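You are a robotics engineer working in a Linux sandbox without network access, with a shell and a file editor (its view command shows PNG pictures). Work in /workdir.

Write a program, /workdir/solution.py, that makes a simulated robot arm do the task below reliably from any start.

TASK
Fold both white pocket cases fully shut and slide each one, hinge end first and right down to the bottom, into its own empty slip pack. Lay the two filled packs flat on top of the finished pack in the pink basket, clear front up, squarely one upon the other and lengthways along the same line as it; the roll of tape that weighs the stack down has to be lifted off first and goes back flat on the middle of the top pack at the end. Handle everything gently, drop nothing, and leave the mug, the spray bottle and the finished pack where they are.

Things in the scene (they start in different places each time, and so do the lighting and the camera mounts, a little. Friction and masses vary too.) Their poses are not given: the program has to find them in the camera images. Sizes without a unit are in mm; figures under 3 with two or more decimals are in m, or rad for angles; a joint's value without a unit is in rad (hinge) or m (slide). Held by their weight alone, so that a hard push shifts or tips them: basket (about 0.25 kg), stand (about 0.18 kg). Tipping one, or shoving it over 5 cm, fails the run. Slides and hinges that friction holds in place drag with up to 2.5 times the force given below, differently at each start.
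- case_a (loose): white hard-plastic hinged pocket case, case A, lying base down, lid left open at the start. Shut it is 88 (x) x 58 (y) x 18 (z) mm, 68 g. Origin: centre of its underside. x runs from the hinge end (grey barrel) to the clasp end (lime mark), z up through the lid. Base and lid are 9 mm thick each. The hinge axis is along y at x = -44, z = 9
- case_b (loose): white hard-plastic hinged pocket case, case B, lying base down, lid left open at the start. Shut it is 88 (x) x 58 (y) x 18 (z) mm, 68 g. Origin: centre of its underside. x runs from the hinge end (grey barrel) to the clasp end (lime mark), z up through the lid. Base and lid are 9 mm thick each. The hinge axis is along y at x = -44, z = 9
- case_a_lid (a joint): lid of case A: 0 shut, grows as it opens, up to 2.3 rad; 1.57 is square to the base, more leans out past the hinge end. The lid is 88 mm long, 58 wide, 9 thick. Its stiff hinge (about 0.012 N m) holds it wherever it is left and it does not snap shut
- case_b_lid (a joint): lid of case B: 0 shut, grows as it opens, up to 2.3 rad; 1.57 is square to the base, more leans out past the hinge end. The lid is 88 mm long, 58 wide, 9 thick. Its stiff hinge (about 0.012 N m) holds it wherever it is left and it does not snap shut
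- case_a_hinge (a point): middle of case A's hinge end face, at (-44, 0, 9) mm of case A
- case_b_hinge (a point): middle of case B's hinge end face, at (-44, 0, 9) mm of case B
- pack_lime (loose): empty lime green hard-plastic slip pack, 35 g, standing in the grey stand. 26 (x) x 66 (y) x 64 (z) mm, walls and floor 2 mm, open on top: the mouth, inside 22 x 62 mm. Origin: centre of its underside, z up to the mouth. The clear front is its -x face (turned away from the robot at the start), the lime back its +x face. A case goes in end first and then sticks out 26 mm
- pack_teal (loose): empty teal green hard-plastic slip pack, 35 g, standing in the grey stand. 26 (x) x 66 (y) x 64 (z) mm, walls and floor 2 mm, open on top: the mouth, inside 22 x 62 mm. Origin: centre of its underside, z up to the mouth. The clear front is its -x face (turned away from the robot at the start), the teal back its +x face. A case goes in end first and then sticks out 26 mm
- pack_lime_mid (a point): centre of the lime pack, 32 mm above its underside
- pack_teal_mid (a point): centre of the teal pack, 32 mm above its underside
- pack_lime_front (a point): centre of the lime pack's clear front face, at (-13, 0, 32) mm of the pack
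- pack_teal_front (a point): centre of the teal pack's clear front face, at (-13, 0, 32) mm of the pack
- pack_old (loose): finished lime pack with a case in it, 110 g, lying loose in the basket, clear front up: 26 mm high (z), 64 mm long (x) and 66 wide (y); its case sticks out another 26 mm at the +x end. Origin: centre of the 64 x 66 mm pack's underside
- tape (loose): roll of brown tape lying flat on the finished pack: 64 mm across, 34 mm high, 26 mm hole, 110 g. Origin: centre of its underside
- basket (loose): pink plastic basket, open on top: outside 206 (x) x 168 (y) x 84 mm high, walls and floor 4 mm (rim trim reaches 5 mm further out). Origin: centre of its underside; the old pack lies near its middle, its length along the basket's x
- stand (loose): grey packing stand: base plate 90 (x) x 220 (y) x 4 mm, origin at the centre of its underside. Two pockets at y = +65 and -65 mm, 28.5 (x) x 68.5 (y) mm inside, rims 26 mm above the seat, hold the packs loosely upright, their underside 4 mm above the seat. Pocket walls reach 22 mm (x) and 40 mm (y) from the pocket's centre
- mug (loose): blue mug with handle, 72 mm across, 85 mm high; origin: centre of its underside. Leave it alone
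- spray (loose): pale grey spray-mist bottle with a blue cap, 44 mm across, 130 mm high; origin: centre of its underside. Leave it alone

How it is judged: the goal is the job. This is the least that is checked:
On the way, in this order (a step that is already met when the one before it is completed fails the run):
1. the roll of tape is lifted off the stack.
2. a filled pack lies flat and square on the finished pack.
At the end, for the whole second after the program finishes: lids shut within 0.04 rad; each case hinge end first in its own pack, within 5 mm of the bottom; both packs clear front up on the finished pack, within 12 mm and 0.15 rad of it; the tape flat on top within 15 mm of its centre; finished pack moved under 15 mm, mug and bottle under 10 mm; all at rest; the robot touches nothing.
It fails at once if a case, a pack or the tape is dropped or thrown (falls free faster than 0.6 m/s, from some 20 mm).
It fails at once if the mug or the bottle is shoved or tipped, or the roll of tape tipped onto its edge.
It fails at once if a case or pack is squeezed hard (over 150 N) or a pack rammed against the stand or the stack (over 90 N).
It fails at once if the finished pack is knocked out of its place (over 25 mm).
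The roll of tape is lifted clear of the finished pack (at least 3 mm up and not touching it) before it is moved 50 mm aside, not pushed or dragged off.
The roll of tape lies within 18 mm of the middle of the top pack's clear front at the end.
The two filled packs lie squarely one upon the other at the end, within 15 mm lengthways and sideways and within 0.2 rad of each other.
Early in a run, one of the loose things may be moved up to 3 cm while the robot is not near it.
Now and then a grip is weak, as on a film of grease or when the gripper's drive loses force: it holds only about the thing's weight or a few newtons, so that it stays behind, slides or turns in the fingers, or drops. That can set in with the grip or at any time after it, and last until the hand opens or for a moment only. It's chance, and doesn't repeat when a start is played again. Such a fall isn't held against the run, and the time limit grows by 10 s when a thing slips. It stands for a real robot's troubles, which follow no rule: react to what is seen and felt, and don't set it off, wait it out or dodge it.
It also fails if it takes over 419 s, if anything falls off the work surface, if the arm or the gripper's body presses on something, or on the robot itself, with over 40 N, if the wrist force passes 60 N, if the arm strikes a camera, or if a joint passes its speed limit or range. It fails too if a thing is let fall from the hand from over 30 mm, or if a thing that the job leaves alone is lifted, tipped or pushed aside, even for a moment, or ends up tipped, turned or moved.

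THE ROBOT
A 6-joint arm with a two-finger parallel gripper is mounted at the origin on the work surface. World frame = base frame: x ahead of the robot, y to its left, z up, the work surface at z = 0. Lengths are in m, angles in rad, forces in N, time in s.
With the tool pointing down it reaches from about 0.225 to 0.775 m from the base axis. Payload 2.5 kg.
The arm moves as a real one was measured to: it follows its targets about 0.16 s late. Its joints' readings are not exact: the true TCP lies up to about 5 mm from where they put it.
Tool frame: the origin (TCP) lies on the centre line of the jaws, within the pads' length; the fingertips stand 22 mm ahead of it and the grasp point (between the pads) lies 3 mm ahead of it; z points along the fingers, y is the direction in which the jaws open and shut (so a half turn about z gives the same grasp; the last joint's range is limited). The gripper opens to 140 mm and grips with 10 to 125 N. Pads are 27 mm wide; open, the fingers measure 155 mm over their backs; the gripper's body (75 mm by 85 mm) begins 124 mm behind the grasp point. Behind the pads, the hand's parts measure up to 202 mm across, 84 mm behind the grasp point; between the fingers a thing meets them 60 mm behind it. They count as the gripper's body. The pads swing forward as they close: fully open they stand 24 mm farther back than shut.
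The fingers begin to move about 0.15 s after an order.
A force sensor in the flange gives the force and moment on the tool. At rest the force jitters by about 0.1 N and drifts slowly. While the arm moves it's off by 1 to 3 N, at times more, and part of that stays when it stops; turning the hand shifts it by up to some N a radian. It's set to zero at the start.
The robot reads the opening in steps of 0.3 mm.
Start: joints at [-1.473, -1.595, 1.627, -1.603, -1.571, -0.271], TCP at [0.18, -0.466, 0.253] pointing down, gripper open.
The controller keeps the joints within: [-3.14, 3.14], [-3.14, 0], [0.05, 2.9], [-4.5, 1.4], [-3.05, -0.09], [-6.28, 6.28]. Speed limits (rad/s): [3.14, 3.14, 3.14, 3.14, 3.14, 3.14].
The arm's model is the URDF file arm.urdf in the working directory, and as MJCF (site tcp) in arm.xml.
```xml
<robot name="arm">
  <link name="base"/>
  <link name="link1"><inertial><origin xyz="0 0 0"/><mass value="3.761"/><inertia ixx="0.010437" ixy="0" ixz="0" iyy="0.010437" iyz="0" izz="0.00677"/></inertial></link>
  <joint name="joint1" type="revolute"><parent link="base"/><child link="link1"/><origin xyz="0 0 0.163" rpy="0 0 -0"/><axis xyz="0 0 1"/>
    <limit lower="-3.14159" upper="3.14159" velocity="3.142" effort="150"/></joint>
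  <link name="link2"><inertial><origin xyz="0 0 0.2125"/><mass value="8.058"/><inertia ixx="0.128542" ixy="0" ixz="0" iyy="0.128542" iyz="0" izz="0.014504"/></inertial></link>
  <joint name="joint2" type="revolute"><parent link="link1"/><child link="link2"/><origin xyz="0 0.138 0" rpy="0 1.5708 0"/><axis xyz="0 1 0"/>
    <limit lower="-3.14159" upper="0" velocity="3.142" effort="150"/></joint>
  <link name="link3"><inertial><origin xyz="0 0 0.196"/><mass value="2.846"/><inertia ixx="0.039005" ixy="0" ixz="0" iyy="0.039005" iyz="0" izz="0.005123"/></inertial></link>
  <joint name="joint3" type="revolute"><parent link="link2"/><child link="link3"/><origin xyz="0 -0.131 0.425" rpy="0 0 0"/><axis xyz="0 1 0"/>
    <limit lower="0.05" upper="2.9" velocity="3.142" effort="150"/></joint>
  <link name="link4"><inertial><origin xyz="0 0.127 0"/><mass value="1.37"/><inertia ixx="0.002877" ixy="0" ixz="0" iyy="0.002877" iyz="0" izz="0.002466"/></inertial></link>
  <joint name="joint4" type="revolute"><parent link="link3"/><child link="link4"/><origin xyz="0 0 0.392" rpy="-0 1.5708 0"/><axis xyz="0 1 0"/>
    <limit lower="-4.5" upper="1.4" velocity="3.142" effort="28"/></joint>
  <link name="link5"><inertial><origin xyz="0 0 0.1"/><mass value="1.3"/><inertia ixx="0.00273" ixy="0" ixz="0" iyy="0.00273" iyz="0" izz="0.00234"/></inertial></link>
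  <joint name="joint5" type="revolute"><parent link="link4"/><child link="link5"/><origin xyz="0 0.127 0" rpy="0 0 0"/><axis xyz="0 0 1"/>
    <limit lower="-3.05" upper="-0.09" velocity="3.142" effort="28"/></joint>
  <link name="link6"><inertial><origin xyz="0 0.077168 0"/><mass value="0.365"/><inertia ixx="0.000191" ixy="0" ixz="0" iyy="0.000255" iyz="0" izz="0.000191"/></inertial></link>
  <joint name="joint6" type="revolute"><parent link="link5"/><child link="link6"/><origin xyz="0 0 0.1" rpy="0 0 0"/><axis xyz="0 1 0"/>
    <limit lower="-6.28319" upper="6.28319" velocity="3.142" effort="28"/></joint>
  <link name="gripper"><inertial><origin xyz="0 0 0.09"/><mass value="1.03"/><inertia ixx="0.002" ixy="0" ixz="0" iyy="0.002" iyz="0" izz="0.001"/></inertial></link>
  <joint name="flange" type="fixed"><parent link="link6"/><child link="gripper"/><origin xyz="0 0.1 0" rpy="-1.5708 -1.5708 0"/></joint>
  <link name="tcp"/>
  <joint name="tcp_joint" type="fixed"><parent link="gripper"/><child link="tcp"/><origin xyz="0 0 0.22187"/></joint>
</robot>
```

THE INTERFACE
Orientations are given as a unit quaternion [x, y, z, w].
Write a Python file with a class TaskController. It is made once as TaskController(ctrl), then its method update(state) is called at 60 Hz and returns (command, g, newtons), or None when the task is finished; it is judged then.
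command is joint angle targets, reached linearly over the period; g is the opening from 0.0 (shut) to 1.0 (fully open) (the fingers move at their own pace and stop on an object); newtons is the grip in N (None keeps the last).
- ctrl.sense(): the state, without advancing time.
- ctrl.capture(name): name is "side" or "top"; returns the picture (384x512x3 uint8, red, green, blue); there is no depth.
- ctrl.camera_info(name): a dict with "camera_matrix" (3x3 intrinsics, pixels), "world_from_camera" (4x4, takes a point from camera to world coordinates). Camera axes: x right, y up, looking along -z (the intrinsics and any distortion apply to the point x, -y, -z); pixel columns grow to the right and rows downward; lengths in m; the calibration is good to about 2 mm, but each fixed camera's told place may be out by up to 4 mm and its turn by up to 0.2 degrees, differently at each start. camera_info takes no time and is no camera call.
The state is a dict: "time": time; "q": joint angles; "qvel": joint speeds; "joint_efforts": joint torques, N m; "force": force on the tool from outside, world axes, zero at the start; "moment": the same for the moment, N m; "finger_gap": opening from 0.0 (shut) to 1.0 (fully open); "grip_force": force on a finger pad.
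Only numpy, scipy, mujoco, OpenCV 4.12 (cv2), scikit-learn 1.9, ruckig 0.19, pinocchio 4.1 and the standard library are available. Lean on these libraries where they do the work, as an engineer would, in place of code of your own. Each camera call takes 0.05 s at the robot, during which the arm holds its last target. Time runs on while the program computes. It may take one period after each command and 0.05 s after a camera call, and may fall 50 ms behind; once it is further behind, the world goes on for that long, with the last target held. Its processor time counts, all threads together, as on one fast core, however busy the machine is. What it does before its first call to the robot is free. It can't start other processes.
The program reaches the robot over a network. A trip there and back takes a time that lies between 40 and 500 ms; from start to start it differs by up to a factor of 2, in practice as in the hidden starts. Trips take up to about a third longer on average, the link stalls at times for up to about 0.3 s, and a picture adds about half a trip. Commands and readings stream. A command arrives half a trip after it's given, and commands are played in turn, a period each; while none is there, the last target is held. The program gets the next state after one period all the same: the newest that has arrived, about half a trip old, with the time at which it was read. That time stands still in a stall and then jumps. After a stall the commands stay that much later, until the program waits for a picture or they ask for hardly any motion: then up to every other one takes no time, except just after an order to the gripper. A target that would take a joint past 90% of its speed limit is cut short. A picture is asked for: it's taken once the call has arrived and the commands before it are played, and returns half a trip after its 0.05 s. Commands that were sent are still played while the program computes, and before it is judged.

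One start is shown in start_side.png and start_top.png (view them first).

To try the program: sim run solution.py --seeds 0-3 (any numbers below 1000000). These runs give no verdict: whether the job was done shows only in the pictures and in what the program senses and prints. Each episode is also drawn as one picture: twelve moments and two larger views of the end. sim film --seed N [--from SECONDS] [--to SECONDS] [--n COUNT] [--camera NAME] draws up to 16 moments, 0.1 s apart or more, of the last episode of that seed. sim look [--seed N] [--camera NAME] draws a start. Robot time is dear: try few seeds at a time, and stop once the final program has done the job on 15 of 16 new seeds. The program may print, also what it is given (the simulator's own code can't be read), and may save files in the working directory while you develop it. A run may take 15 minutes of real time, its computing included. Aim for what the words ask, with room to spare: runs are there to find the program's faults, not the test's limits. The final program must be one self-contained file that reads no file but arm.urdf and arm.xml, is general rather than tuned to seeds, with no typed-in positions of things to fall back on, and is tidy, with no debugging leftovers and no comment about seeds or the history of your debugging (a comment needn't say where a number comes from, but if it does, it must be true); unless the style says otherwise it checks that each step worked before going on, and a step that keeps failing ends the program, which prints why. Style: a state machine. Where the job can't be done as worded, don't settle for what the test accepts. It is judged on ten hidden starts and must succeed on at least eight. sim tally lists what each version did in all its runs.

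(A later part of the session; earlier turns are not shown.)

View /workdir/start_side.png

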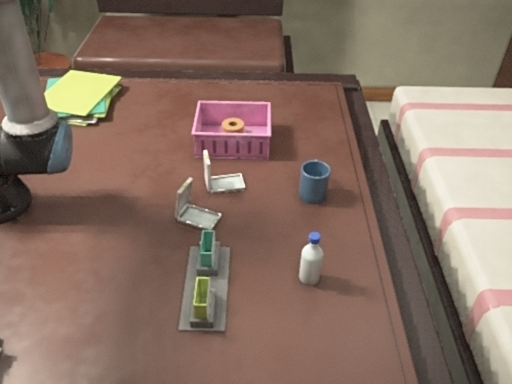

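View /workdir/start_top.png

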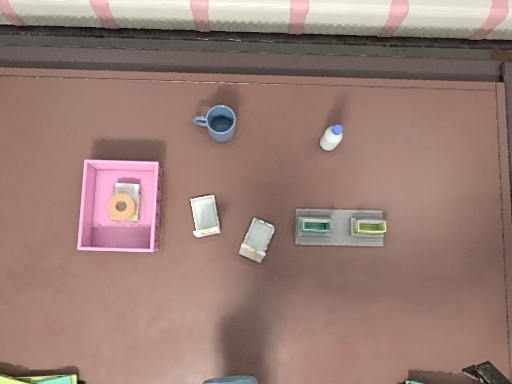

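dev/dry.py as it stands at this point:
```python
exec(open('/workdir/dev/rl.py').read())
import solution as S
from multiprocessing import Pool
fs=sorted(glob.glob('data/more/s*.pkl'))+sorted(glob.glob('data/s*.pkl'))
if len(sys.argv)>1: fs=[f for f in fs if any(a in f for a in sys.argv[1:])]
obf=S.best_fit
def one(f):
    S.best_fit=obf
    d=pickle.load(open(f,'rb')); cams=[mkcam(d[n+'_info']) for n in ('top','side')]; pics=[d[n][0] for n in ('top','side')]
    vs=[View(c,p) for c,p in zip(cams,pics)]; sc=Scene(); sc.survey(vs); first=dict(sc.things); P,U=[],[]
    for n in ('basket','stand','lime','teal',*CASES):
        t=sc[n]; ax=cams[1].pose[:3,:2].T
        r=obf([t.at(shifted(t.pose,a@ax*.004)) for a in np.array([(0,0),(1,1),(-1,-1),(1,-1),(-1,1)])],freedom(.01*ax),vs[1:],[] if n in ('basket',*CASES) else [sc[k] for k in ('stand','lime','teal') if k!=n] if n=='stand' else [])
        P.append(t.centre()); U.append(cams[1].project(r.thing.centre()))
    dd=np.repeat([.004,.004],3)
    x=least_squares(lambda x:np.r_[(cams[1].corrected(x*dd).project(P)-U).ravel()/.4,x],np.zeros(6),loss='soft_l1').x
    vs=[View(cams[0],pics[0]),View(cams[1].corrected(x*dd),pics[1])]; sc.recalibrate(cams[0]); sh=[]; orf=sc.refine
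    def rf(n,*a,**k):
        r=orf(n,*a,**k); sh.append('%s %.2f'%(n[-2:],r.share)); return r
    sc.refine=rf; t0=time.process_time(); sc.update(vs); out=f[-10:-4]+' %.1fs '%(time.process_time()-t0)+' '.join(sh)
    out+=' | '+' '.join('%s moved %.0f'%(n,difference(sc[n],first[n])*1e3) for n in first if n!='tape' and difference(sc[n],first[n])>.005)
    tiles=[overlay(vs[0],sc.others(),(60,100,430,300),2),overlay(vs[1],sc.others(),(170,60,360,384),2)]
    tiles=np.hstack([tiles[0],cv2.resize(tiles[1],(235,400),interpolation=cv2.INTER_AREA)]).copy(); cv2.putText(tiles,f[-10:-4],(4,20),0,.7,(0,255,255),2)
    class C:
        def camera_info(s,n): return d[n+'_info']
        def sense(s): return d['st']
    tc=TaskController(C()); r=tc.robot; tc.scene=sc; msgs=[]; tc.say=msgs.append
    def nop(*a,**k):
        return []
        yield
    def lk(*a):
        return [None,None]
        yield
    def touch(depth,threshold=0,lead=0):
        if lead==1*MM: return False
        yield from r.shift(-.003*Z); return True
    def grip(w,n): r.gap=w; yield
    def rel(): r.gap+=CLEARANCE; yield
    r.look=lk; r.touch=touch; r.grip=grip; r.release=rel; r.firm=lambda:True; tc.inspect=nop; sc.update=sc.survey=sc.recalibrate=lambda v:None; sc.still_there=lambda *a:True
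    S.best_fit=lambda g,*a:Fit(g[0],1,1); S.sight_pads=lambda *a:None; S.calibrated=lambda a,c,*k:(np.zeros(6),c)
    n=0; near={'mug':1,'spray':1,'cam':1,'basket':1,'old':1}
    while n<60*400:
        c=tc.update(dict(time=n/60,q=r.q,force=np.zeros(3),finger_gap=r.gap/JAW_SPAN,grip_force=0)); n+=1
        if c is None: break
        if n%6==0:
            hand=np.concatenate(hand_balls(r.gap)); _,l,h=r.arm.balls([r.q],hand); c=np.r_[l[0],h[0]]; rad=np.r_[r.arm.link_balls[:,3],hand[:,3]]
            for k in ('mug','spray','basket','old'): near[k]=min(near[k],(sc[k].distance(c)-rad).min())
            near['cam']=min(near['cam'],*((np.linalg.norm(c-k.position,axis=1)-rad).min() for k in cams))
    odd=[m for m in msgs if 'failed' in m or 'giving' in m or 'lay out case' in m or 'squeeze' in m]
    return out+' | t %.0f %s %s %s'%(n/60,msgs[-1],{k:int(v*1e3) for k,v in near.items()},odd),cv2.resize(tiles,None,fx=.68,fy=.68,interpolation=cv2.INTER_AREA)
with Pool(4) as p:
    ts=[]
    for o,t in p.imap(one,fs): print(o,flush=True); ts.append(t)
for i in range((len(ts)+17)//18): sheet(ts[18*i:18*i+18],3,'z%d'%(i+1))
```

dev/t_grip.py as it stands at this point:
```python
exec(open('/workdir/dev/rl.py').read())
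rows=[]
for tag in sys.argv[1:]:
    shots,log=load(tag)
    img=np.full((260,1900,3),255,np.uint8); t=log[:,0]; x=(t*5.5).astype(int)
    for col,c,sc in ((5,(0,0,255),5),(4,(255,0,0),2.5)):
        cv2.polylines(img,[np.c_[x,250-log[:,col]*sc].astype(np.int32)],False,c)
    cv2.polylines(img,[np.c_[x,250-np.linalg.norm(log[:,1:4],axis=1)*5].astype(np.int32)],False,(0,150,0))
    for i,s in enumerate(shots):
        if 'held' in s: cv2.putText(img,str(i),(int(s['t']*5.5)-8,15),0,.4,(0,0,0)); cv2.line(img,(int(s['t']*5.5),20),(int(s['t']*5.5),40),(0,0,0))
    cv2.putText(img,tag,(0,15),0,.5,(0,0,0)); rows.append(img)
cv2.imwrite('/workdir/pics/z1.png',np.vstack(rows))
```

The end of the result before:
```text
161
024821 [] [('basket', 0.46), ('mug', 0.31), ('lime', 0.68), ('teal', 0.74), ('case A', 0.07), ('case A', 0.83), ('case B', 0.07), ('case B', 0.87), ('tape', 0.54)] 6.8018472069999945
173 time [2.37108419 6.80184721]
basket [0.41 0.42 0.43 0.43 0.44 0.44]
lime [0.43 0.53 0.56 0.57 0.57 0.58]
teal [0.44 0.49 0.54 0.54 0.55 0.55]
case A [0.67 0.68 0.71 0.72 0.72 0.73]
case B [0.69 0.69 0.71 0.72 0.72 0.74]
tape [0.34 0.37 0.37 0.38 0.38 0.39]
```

```bash
cd /workdir && python - <<'EOF'
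s=open('dev/dry.py').read()
s=s.replace("    tiles=[overlay(vs[0]","""    good=dict(sc.things); sc.refine=orf
    for n in CASES:
        sc.things[n]=good[n].at(shifted(good[n].pose,np.array([.03,0,0]))); sc.lost={n}; t0=time.process_time(); sc.update(vs)
        out+=' lost %.1fs %.0f'%(time.process_time()-t0,difference(sc[n],good[n])*1e3); sc.things=dict(good)
    tiles=[overlay(vs[0]""",1)
s=s.replace("for n in first if n!='tape'","for n in first if n not in ('tape','mug')")
open('dev/dry.py','w').write(s)
EOF
T=$(grep -E '^ +[0-9]{6}$' cap2.log | tr -d ' '); time OMP_NUM_THREADS=1 python dev/dry.py $T | sed "s/'cam': [0-9]*, //; s/, 'old': 3//; s/ug 0\.[0-9]* //" | cut -c1-230
```

```text
000823 8.3s et 0.61 me 0.72 al 0.77 pe 0.59  A 0.66  B 0.70 |  lost 6.5s 0 lost 8.1s 0 | t 140 done {'mug': 17, 'spray': 25, 'basket': 14} []
000911 7.8s et 0.64 me 0.68 al 0.72 pe 0.48  A 0.81  B 0.83 |  lost 6.3s 0 lost 6.4s 0 | t 142 done {'mug': 35, 'spray': 69, 'basket': 14} []
001452 7.3s et 0.62 me 0.71 al 0.67 pe 0.51  A 0.79  B 0.88 |  lost 12.2s 0 lost 10.5s 0 | t 145 done {'mug': 59, 'spray': 43, 'basket': 5} []
001522 8.1s et 0.63 me 0.75 al 0.72 pe 0.70  A 0.70  B 0.72 |  lost 7.4s 0 lost 7.5s 0 | t 147 done {'mug': 18, 'spray': 47, 'basket': 15} []
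001533 7.2s et 0.62 me 0.73 al 0.73 pe 0.72  A 0.72  B 0.64 |  lost 5.7s 0 lost 7.0s 0 | t 149 done {'mug': 28, 'spray': 29, 'basket': 17} []
001552 8.1s et 0.56 me 0.72 al 0.72 pe 0.68  A 0.67  B 0.71 |  lost 5.8s 0 lost 5.2s 0 | t 145 done {'mug': 29, 'spray': 62, 'basket': 10} []
001760 6.9s et 0.61 me 0.78 al 0.72 pe 0.42  A 0.77  B 0.69 |  lost 6.6s 0 lost 6.5s 0 | t 145 done {'mug': 41, 'spray': 61, 'basket': 13} []
001832 6.9s et 0.65 me 0.78 al 0.75 pe 0.58  A 0.76  B 0.79 |  lost 6.3s 0 lost 5.4s 0 | t 146 done {'mug': 53, 'spray': 39, 'basket': 13} []
002149 6.1s et 0.61 me 0.67 al 0.71 pe 0.45  A 0.89  B 0.87 |  lost 5.2s 0 lost 5.1s 0 | t 144 done {'mug': 51, 'spray': 78, 'basket': 17} []
002350 5.0s et 0.67 me 0.80 al 0.71 pe 0.70  A 0.73  B 0.69 |  lost 6.6s 1 lost 6.7s 0 | t 155 done {'mug': 44, 'spray': 47, 'basket': 5} ['lay out case A']
002427 5.3s et 0.65 me 0.67 al 0.75 pe 0.71  A 0.64  B 0.74 |  lost 8.1s 0 lost 7.8s 0 | t 143 done {'mug': 59, 'spray': 64, 'basket': 6} []
002651 6.0s et 0.62 me 0.62 al 0.59 pe 0.47  A 0.80  B 0.84 |  lost 8.9s 0 lost 5.0s 0 | t 145 done {'mug': 51, 'spray': 47, 'basket': 17} []
002694 8.7s et 0.60 me 0.69 al 0.61 pe 0.66  A 0.78  B 0.75 | case A moved 8 lost 6.6s 0 lost 8.3s 0 | t 145 done {'mug': 37, 'spray': 81, 'basket': 17} ['lay out case A']
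002896 7.6s et 0.63 me 0.63 al 0.66 pe 0.67  A 0.68  B 0.67 |  lost 6.7s 0 lost 6.1s 0 | t 146 done {'mug': 31, 'spray': 59, 'basket': 5} []
003463 6.3s et 0.63 me 0.69 al 0.71 pe 0.54  A 0.76  B 0.73 |  lost 8.3s 0 lost 7.3s 0 | t 144 done {'mug': 23, 'spray': 60, 'basket': 11} []
004003 7.5s et 0.60 me 0.75 al 0.68 pe 0.75  A 0.77  B 0.70 |  lost 7.6s 0 lost 6.9s 2 | t 142 done {'mug': 44, 'spray': 59, 'basket': 4} []
004520 8.4s et 0.66 me 0.76 al 0.71 pe 0.60  A 0.75  B 0.70 |  lost 7.9s 0 lost 7.1s 0 | t 140 done {'mug': 43, 'spray': 61, 'basket': 14} []
005096 7.8s et 0.58 me 0.76 al 0.76 pe 0.69  A 0.73  B 0.75 | case A moved 9 lost 4.5s 1 lost 5.9s 0 | t 144 done {'mug': 37, 'spray': 36, 'basket': 17} []
005300 9.8s et 0.65 me 0.68 al 0.74 pe 0.67  A 0.66  B 0.70 |  lost 8.0s 0 lost 7.1s 0 | t 144 done {'mug': 52, 'spray': 64, 'basket': 13} []
005572 7.5s et 0.67 me 0.69 al 0.67 pe 0.66  A 0.81  B 0.81 |  lost 6.1s 0 lost 7.0s 0 | t 146 done {'mug': 26, 'spray': 58, 'basket': 6} []
006111 8.0s et 0.63 me 0.67 al 0.57 pe 0.45  A 0.82  B 0.85 |  lost 7.5s 0 lost 7.7s 0 | t 147 done {'mug': 20, 'spray': 51, 'basket': 9} []
006335 7.8s et 0.58 me 0.73 al 0.71 pe 0.65  A 0.72  B 0.78 |  lost 6.5s 0 lost 4.0s 0 | t 147 done {'mug': 27, 'spray': 34, 'basket': 15} []
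006633 6.4s et 0.59 me 0.70 al 0.70 pe 0.45  A 0.80  B 0.79 |  lost 6.8s 0 lost 6.0s 0 | t 149 done {'mug': 22, 'spray': 57, 'basket': 17} []
007181 8.8s et 0.67 me 0.70 al 0.64 pe 0.51  A 0.82  B 0.82 |  lost 7.0s 0 lost 7.3s 0 | t 146 done {'mug': 29, 'spray': 30, 'basket': 13} []
007182 10.7s et 0.63 me 0.70 al 0.65 pe 0.49  A 0.81  B 0.83 |  lost 6.8s 0 lost 7.3s 0 | t 150 done {'mug': 50, 'spray': 58, 'basket': 17} ['lay out case B']
007529 8.8s et 0.63 me 0.62 al 0.63 pe 0.67  A 0.71  B 0.72 |  lost 8.3s 1 lost 7.5s 0 | t 146 done {'mug': 25, 'spray': 55, 'basket': 6} []
007755 10.1s et 0.57 me 0.67 al 0.69 pe 0.68  A 0.70  B 0.78 |  lost 6.8s 0 lost 6.3s 0 | t 147 done {'mug': 48, 'spray': 29, 'basket': 8} []
007938 10.4s et 0.62 me 0.75 al 0.70 pe 0.59  A 0.76  B 0.76 |  lost 9.0s 0 lost 10.2s 0 | t 147 done {'mug': 32, 'spray': 51, 'basket': 5} []
008256 9.8s et 0.67 me 0.72 al 0.63 pe 0.48  A 0.78  B 0.83 |  lost 10.0s 0 lost 8.1s 0 | t 141 done {'mug': 68, 'spray': 37, 'basket': 4} []
008308 9.2s et 0.63 me 0.75 al 0.69 pe 0.65  A 0.76  B 0.79 |  lost 7.6s 0 lost 7.4s 0 | t 143 done {'mug': 29, 'spray': 38, 'basket': 17} []
008387 8.6s et 0.71 me 0.74 al 0.72 pe 0.72  A 0.72  B 0.67 | case B moved 10 lost 7.1s 0 lost 8.1s 1 | t 146 done {'mug': 71, 'spray': 44, 'basket': 11} []
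008553 9.2s et 0.73 me 0.69 al 0.70 pe 0.62  A 0.76  B 0.76 |  lost 7.9s 0 lost 11.0s 0 | t 143 done {'mug': 54, 'spray': 50, 'basket': 17} []
008991 8.7s et 0.59 me 0.70 al 0.68 pe 0.72  A 0.74  B 0.79 |  lost 10.6s 0 lost 6.5s 0 | t 141 done {'mug': 62, 'spray': 66, 'basket': 10} []
009087 8.4s et 0.65 me 0.63 al 0.63 pe 0.76  A 0.62  B 0.68 |  lost 9.2s 1 lost 7.7s 0 | t 144 done {'mug': 35, 'spray': 71, 'basket': 17} []
009898 7.1s et 0.66 me 0.72 al 0.72 pe 0.49  A 0.86  B 0.83 |  lost 8.8s 0 lost 7.2s 0 | t 145 done {'mug': 59, 'spray': 68, 'basket': 16} []
010155 9.2s et 0.60 me 0.60 al 0.64 pe 0.59  A 0.77  B 0.62 | case A moved 9 case B moved 8 lost 7.5s 0 lost 5.2s 0 | t 138 done {'mug': 42, 'spray': 57, 'basket': 16} []
010477 6.3s et 0.59 me 0.74 al 0.68 pe 0.65  A 0.70  B 0.70 |  lost 6.8s 0 lost 8.5s 0 | t 146 done {'mug': 50, 'spray': 63, 'basket': 17} []
010883 6.3s et 0.69 me 0.71 al 0.75 pe 0.64  A 0.75  B 0.72 |  lost 7.8s 0 lost 7.7s 1 | t 143 done {'mug': 50, 'spray': 67, 'basket': 11} []
011022 7.9s et 0.66 me 0.78 al 0.76 pe 0.57  A 0.74  B 0.72 | basket moved 6 case B moved 9 lost 6.5s 0 lost 6.4s 0 | t 142 done {'mug': 59, 'spray': 47, 'basket': 8} []
012140 8.4s et 0.62 me 0.73 al 0.71 pe 0.75  A 0.69  B 0.73 |  lost 6.9s 0 lost 9.6s 0 | t 145 done {'mug': 51, 'spray': 56, 'basket': 16} []
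012887 10.3s et 0.73 me 0.79 al 0.74 pe 0.63  A 0.66  B 0.70 |  lost 7.3s 6 lost 7.0s 0 | t 138 done {'mug': 64, 'spray': 55, 'basket': 17} []
013498 9.6s et 0.63 me 0.73 al 0.63 pe 0.45  A 0.86  B 0.84 |  lost 9.2s 0 lost 8.6s 0 | t 145 done {'mug': 40, 'spray': 65, 'basket': 13} []
013553 9.1s et 0.68 me 0.73 al 0.78 pe 0.65  A 0.79  B 0.72 |  lost 7.8s 1 lost 8.9s 0 | t 147 done {'mug': 63, 'spray': 44, 'basket': 5} []
014131 9.2s et 0.65 me 0.71 al 0.69 pe 0.71  A 0.69  B 0.78 |  lost 7.3s 1 lost 9.5s 0 | t 145 done {'mug': 55, 'spray': 70, 'basket': 15} []
014588 8.5s et 0.57 me 0.71 al 0.67 pe 0.64  A 0.80  B 0.80 |  lost 12.1s 0 lost 11.3s 0 | t 143 done {'mug': 47, 'spray': 74, 'basket': 5} []
014639 10.3s et 0.67 me 0.74 al 0.67 pe 0.68  A 0.72  B 0.74 |  lost 5.7s 1 lost 8.9s 0 | t 143 done {'mug': 21, 'spray': 41, 'basket': 17} []
015254 8.6s et 0.63 me 0.66 al 0.63 pe 0.45  A 0.86  B 0.79 |  lost 7.5s 0 lost 7.2s 0 | t 141 done {'mug': 71, 'spray': 52, 'basket': 4} []
016121 7.7s et 0.57 me 0.69 al 0.79 pe 0.55  A 0.73  B 0.76 |  lost 8.0s 0 lost 7.4s 0 | t 143 done {'mug': 44, 'spray': 37, 'basket': 6} []
016540 8.5s et 0.61 me 0.69 al 0.68 pe 0.72  A 0.60  B 0.77 |  lost 7.6s 2 lost 7.3s 0 | t 149 done {'mug': 51, 'spray': 34, 'basket': 13} []
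017514 7.6s et 0.61 me 0.70 al 0.70 pe 0.51  A 0.85  B 0.84 | case B moved 9 lost 6.0s 0 lost 7.4s 0 | t 142 done {'mug': 36, 'spray': 60, 'basket': 14} []
017955 7.7s et 0.68 me 0.77 al 0.75 pe 0.64  A 0.70  B 0.73 |  lost 7.8s 0 lost 6.7s 0 | t 143 done {'mug': 47, 'spray': 47, 'basket': 14} []
018182 9.5s et 0.66 me 0.75 al 0.72 pe 0.77  A 0.76  B 0.70 |  lost 8.1s 0 lost 6.1s 0 | t 144 done {'mug': 59, 'spray': 56, 'basket': 4} []
018432 5.9s et 0.62 me 0.75 al 0.73 pe 0.48  A 0.85  B 0.78 |  lost 5.2s 0 lost 4.9s 0 | t 147 done {'mug': 24, 'spray': 50, 'basket': 5} []
019541 6.2s et 0.68 me 0.77 al 0.67 pe 0.38  A 0.84  B 0.83 |  lost 4.7s 0 lost 5.5s 0 | t 142 done {'mug': 32, 'spray': 36, 'basket': 9} []
021203 5.6s et 0.61 me 0.70 al 0.66 pe 0.60  A 0.73  B 0.76 |  lost 6.5s 0 lost 6.5s 0 | t 145 done {'mug': 31, 'spray': 46, 'basket': 14} []
022316 7.8s et 0.65 me 0.68 al 0.66 pe 0.72  A 0.69  B 0.75 |  lost 7.5s 1 lost 7.6s 0 | t 144 done {'mug': 41, 'spray': 54, 'basket': 17} []
022411 7.3s et 0.62 me 0.78 al 0.68 pe 0.45  A 0.75  B 0.78 |  lost 8.4s 0 lost 8.1s 0 | t 143 done {'mug': 33, 'spray': 65, 'basket': 7} []
022674 8.7s et 0.68 me 0.74 al 0.72 pe 0.46  A 0.85  B 0.84 |  lost 8.0s 0 lost 7.2s 0 | t 141 done {'mug': 52, 'spray': 62, 'basket': 17} []
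023257 8.5s et 0.65 me 0.71 al 0.68 pe 0.69  A 0.68  B 0.69 | case A moved 10 lost 7.5s 1 lost 7.3s 0 | t 145 done {'mug': 47, 'spray': 27, 'basket': 15} []
023359 8.9s et 0.66 me 0.62 al 0.67 pe 0.45  A 0.85  B 0.82 |  lost 7.5s 0 lost 7.7s 0 | t 145 done {'mug': 73, 'spray': 64, 'basket': 12} []
024821 10.1s et 0.65 me 0.63 al 0.73 pe 0.73  A 0.75  B 0.69 |  lost 16.3s 0 lost 17.8s 0 | t 144 done {'mug': 70, 'spray': 75, 'basket': 4} []
027384 6.2s et 0.63 me 0.65 al 0.65 pe 0.69  A 0.71  B 0.70 |  lost 8.2s 3 lost 7.7s 1 | t 144 done {'mug': 18, 'spray': 57, 'basket': 17} []
027804 10.0s et 0.57 me 0.73 al 0.79 pe 0.64  A 0.70  B 0.68 |  lost 6.5s 0 lost 6.3s 0 | t 143 done {'mug': 44, 'spray': 59, 'basket': 17} []
028334 6.5s et 0.66 me 0.66 al 0.67 pe 0.68  A 0.70  B 0.74 |  lost 5.4s 0 lost 6.0s 0 | t 143 done {'mug': 43, 'spray': 46, 'basket': 10} []
028920 8.7s et 0.63 me 0.72 al 0.63 pe 0.69  A 0.76  B 0.81 |  lost 5.4s 0 lost 5.7s 0 | t 146 done {'mug': 34, 'spray': 32, 'basket': 8} []

real	9m39.112s
user	37m52.852s
sys	0m4.920s
```

```bash
cd /workdir && awk 'length>120' solution.py; grep -n "print(" solution.py; md5sum solution.py; (time sim run solution.py --seeds 108-111) > fin3.log 2>&1; cut -c1-200 fin3.log
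```

```text
1440:        print(f"{self.robot.state['time']:6.1f} s  {text}")
8a7ccd71bcfd88586549e8194869036c  solution.py
seed 108: ran (282.42 s, 23.14 s of it while the program computed)
  peaks (forces smoothed over 0.04 s; joint_speed as a share of its limit): {'wrist_N': 12.8, 'joint_speed': 0.48}
  printed:
       0.0 s  calibrate
      27.9 s  lift tape
      49.4 s    down, +0.1 mm from the expected height
      54.7 s  fold lid case A
      66.5 s  press lid case A
      74.2 s    lid down, +0.6 mm from the expected height
      77.7 s  fold lid case B
      88.3 s  press lid case B
      96.1 s    lid down, +0.6 mm from the expected height
      99.5 s  insert case A lime
     124.2 s    down, +2.3 mm from the expected height
     128.8 s  insert case B teal
     153.2 s    down, +1.8 mm from the expected height
     157.8 s  lay out lime
     178.3 s    down, +1.5 mm from the expected height
     183.7 s  stack pack lime
     200.1 s    down, +6.3 mm from the expected height
     206.6 s  lay out teal
     227.9 s    down, +1.9 mm from the expected height
     233.3 s  stack pack teal
     250.6 s    down, +0.5 mm from the expected height
     257.1 s  replace tape
     274.1 s    down, +0.4 mm from the expected height
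     278.7 s  done
seed 109: ran (264.06 s, 22.3 s of it while the program computed)
  peaks (forces smoothed over 0.04 s; joint_speed as a share of its limit): {'wrist_N': 12.6, 'joint_speed': 0.48}
  printed:
       0.0 s  calibrate
      24.5 s  lift tape
      44.1 s    down, +0.1 mm from the expected height
      48.8 s  fold lid case A
      59.5 s  press lid case A
      66.5 s    lid down, +0.6 mm from the expected height
      69.7 s  fold lid case B
      79.5 s  press lid case B
      86.4 s    lid down, +0.6 mm from the expected height
      89.6 s  insert case A lime
     114.9 s    down, +3.0 mm from the expected height
     118.9 s  insert case B teal
     144.8 s    down, +2.9 mm from the expected height
     148.9 s  lay out teal
     167.0 s    down, +0.4 mm from the expected height
     171.9 s  stack pack teal
     189.4 s    down, +0.5 mm from the expected height
     195.5 s  lay out lime
     213.9 s    down, +1.5 mm from the expected height
     218.7 s  stack pack lime
     234.1 s    down, +5.2 mm from the expected height
     240.0 s  replace tape
     255.9 s    down, +0.7 mm from the expected height
     260.1 s  done
seed 110: ran (251.65 s, 21.82 s of it while the program computed)
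  peaks (forces smoothed over 0.04 s; joint_speed as a share of its limit): {'wrist_N': 12.39, 'joint_speed': 0.48}
  printed:
       0.0 s  calibrate
      24.1 s  lift tape
      44.4 s    down, -0.2 mm from the expected height
      49.4 s  fold lid case A
      60.7 s  press lid case A
      67.5 s    lid down, +0.5 mm from the expected height
      70.6 s  fold lid case B
      79.6 s  press lid case B
      86.1 s    lid down, +0.7 mm from the expected height
      89.2 s  insert case A lime
     109.7 s    down, +2.9 mm from the expected height
     113.8 s  insert case B teal
     135.0 s    down, +2.6 mm from the expected height
     139.1 s  lay out teal
     157.0 s    down, +0.7 mm from the expected height
     161.7 s  stack pack teal
     174.9 s    seen 8 mm from where it was gripped
     177.9 s    down, -0.1 mm from the expected height
     183.8 s  lay out lime
     201.9 s    down, +2.1 mm from the expected height
     206.8 s  stack pack lime
     221.8 s    down, +0.6 mm from the expected height
     227.6 s  replace tape
     243.7 s    down, +0.8 mm from the expected height
     247.9 s  done
seed 111: ran (261.97 s, 26.7 s of it while the program computed)
  peaks (forces smoothed over 0.04 s; joint_speed as a share of its limit): {'wrist_N': 8.63, 'joint_speed': 0.48}
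  printed:
       0.0 s  calibrate
      25.0 s  lift tape
      45.3 s    down, +0.4 mm from the expected height
      49.9 s  fold lid case A
      61.3 s  press lid case A
      68.4 s    lid down, +0.4 mm from the expected height
      71.8 s  fold lid case B
      82.0 s  press lid case B
      88.7 s    lid down, +0.3 mm from the expected height
      91.8 s  insert case A lime
     112.9 s    down, +2.6 mm from the expected height
     117.1 s  insert case B teal
     141.9 s    down, +2.5 mm from the expected height
     146.0 s  lay out lime
     164.7 s    down, +0.2 mm from the expected height
     169.5 s  stack pack lime
     185.5 s    down, +0.5 mm from the expected height
     191.4 s  lay out teal
     210.5 s    down, +0.7 mm from the expected height
     215.4 s  stack pack teal
     231.1 s    down, +0.5 mm from the expected height
     236.7 s  replace tape
     253.3 s    down, +0.3 mm from the expected height
     257.7 s  done
seed 108 drawn, picture: /workdir/pics/film_203_108.png
seed 109 drawn, picture: /workdir/pics/film_203_109.png
seed 110 drawn, picture: /workdir/pics/film_203_110.png
seed 111 drawn, picture: /workdir/pics/film_203_111.png
4 run

real	6m40.956s
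user	0m0.048s
sys	0m0.012s
```

```bash
cd /workdir && cat > dev/ends.py <<'EOF'
import sys,cv2,numpy as np,glob,os
rows=[]
for s in sys.argv[1:]:
    f=max(glob.glob('/workdir/pics/film_*_%s.png'%s),key=os.path.getmtime); im=cv2.imread(f); b=im[-450:]
    z=lambda a:cv2.resize(a,(450,450),interpolation=cv2.INTER_CUBIC)
    r=np.hstack([b[:,60:540],z(b[185:325,85:225]),z(b[90:200,830:940]),b[:,700:1100]]); cv2.putText(r,s,(5,60),0,1,(0,255,255),2); rows.append(r)
cv2.imwrite('/workdir/pics/z1.png',np.vstack(rows))
EOF
python dev/ends.py 108 109 110 111
```

View /workdir/pics/z1.png

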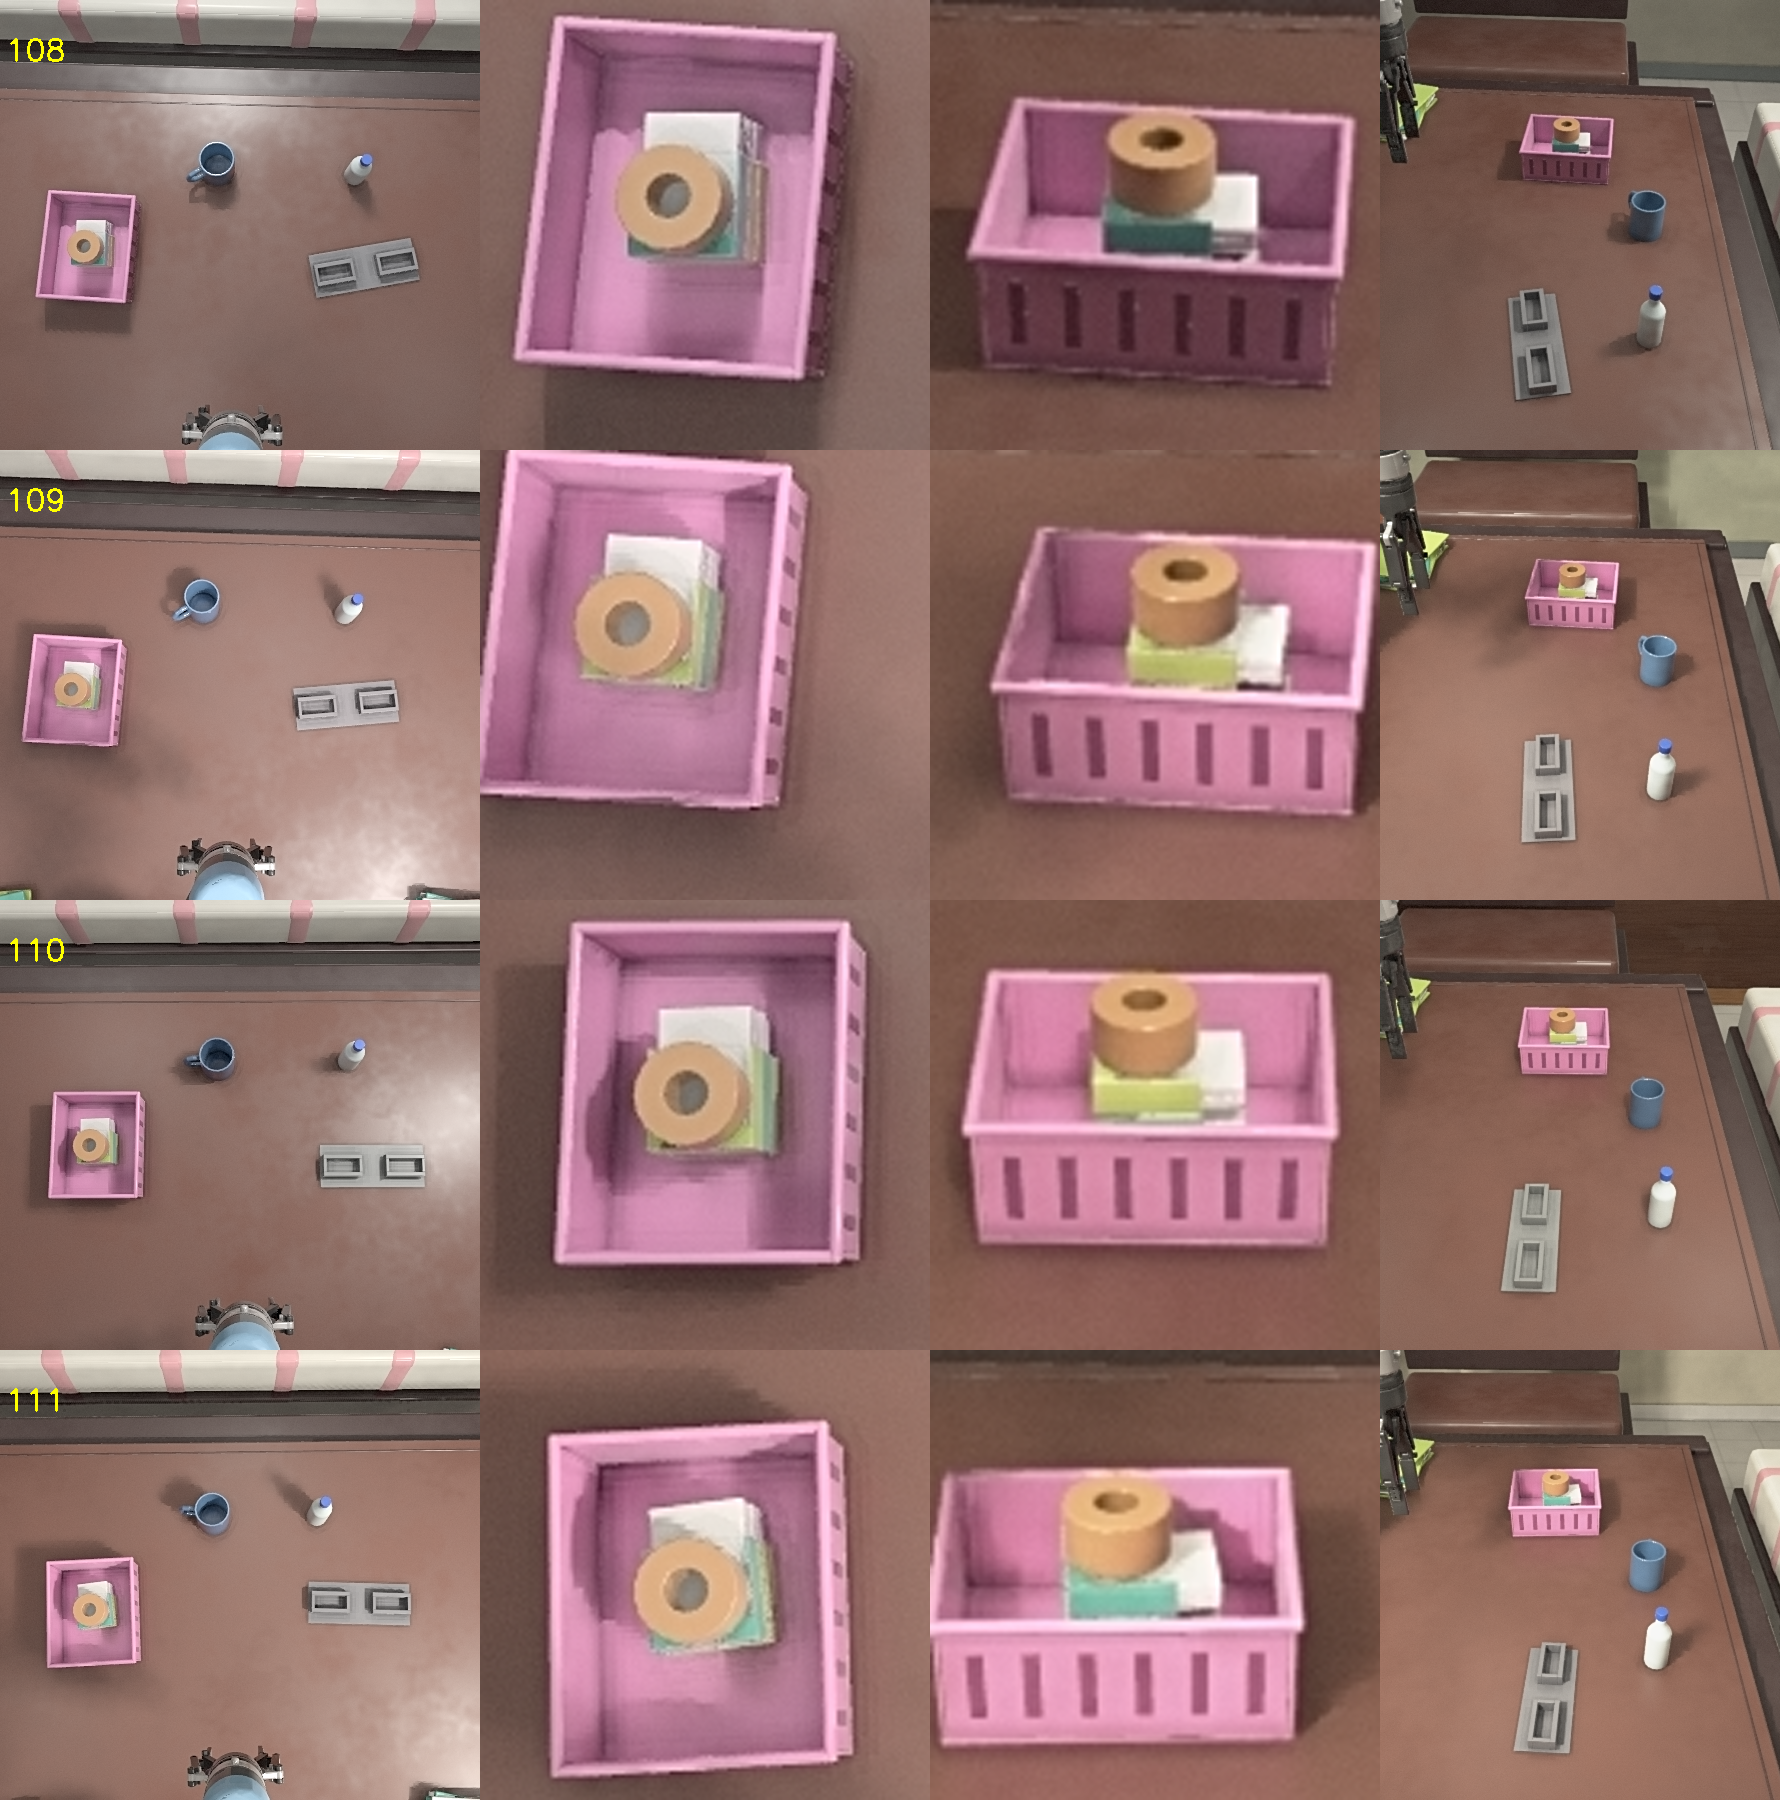

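```bash
cd /workdir && (time sim run solution.py --seeds 112-115) > fin4.log 2>&1; cut -c1-200 fin4.log; python dev/ends.py 112 113 114 115
```

View /workdir/pics/z1.png

```text
seed 112: ran (265.55 s, 39.11 s of it while the program computed)
  peaks (forces smoothed over 0.04 s; joint_speed as a share of its limit): {'wrist_N': 11.73, 'joint_speed': 0.48}
  printed:
       0.0 s  calibrate
      21.7 s  lift tape
      40.1 s    down, +0.2 mm from the expected height
      44.5 s  fold lid case A
      55.5 s  press lid case A
      61.9 s    lid down, +0.5 mm from the expected height
      65.0 s  fold lid case B
      78.2 s  press lid case B
      85.0 s    lid down, +0.5 mm from the expected height
      88.0 s  insert case A lime
     113.3 s    down, +1.9 mm from the expected height
     117.3 s  insert case B teal
     139.6 s    down, +1.3 mm from the expected height
     143.5 s  lay out lime
     165.1 s    down, +1.7 mm from the expected height
     169.8 s  stack pack lime
     187.5 s    down, +0.5 mm from the expected height
     192.3 s  lay out teal
     214.5 s    down, +1.8 mm from the expected height
     219.2 s  stack pack teal
     234.6 s    down, +0.5 mm from the expected height
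     239.3 s  replace tape
     255.3 s    down, +0.5 mm from the expected height
     259.3 s  done
seed 113: ran (277.17 s, 24.74 s of it while the program computed)
  peaks (forces smoothed over 0.04 s; joint_speed as a share of its limit): {'wrist_N': 9.54, 'joint_speed': 0.48}
  printed:
       0.0 s  calibrate
      24.0 s  lift tape
      42.2 s    down, +0.4 mm from the expected height
      47.4 s  fold lid case A
      60.0 s  press lid case A
      67.3 s    lid down, -0.0 mm from the expected height
      70.4 s  fold lid case B
      81.7 s  press lid case B
      88.7 s    lid down, +0.1 mm from the expected height
      91.8 s  insert case A lime
     114.0 s    down, -0.4 mm from the expected height
     118.2 s  insert case B teal
     143.3 s    down, +1.1 mm from the expected height
     147.4 s  lay out lime
     166.2 s    down, +0.1 mm from the expected height
     171.3 s  stack pack lime
     178.8 s    seen 15 mm from where it was gripped
     178.8 s  'stack pack lime' failed: it has moved in the fingers
     178.8 s  put down
     183.4 s  stack pack lime
     199.2 s    down, +0.4 mm from the expected height
     205.1 s  lay out teal
     226.1 s    down, +0.7 mm from the expected height
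     230.9 s  stack pack teal
     246.6 s    down, +0.4 mm from the expected height
     252.5 s  replace tape
     267.9 s    down, +0.4 mm from the expected height
     271.9 s  done
seed 114: ran (283.0 s, 26.13 s of it while the program computed)
  peaks (forces smoothed over 0.04 s; joint_speed as a share of its limit): {'wrist_N': 13.87, 'joint_speed': 0.48}
  printed:
       0.0 s  calibrate
      26.6 s  lift tape
      48.3 s    down, +0.0 mm from the expected height
      53.5 s  fold lid case A
      65.1 s  press lid case A
      72.6 s    lid down, +0.2 mm from the expected height
      75.9 s  fold lid case B
      85.9 s  press lid case B
      93.3 s    lid down, +0.2 mm from the expected height
      96.7 s  insert case A lime
     119.7 s    down, +1.0 mm from the expected height
     124.0 s  insert case B teal
     151.5 s    down, +0.3 mm from the expected height
     155.9 s  lay out teal
     177.3 s    down, -0.1 mm from the expected height
     182.4 s  stack pack teal
     201.5 s    down, +0.4 mm from the expected height
     207.6 s  lay out lime
     228.9 s    down, -0.3 mm from the expected height
     233.9 s  stack pack lime
     251.1 s    down, +0.4 mm from the expected height
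     257.1 s  replace tape
     274.8 s    down, +0.4 mm from the expected height
     279.5 s  done
seed 115: stopped at 429.01 s: out of time (429.01 s, 11.58 s of it while the program computed)
  peaks (forces smoothed over 0.04 s; joint_speed as a share of its limit): {'wrist_N': 19.42, 'joint_speed': 0.48}
  printed:
       0.0 s  calibrate
      26.4 s  lift tape
      46.8 s    down, +0.0 mm from the expected height
      52.1 s  fold lid case A
      64.0 s  press lid case A
      71.6 s    lid down, +0.1 mm from the expected height
      74.9 s  fold lid case B
      84.6 s  press lid case B
      92.2 s    lid down, +0.0 mm from the expected height
      95.4 s  insert case A lime
     120.8 s    down, +0.1 mm from the expected height
     125.2 s  insert case B teal
seed 112 drawn, picture: /workdir/pics/film_207_112.png
seed 113 drawn, picture: /workdir/pics/film_207_113.png
seed 114 drawn, picture: /workdir/pics/film_207_114.png
seed 115 drawn, picture: /workdir/pics/film_207_115.png
4 run

real	11m9.075s
user	0m0.051s
sys	0m0.009s
```

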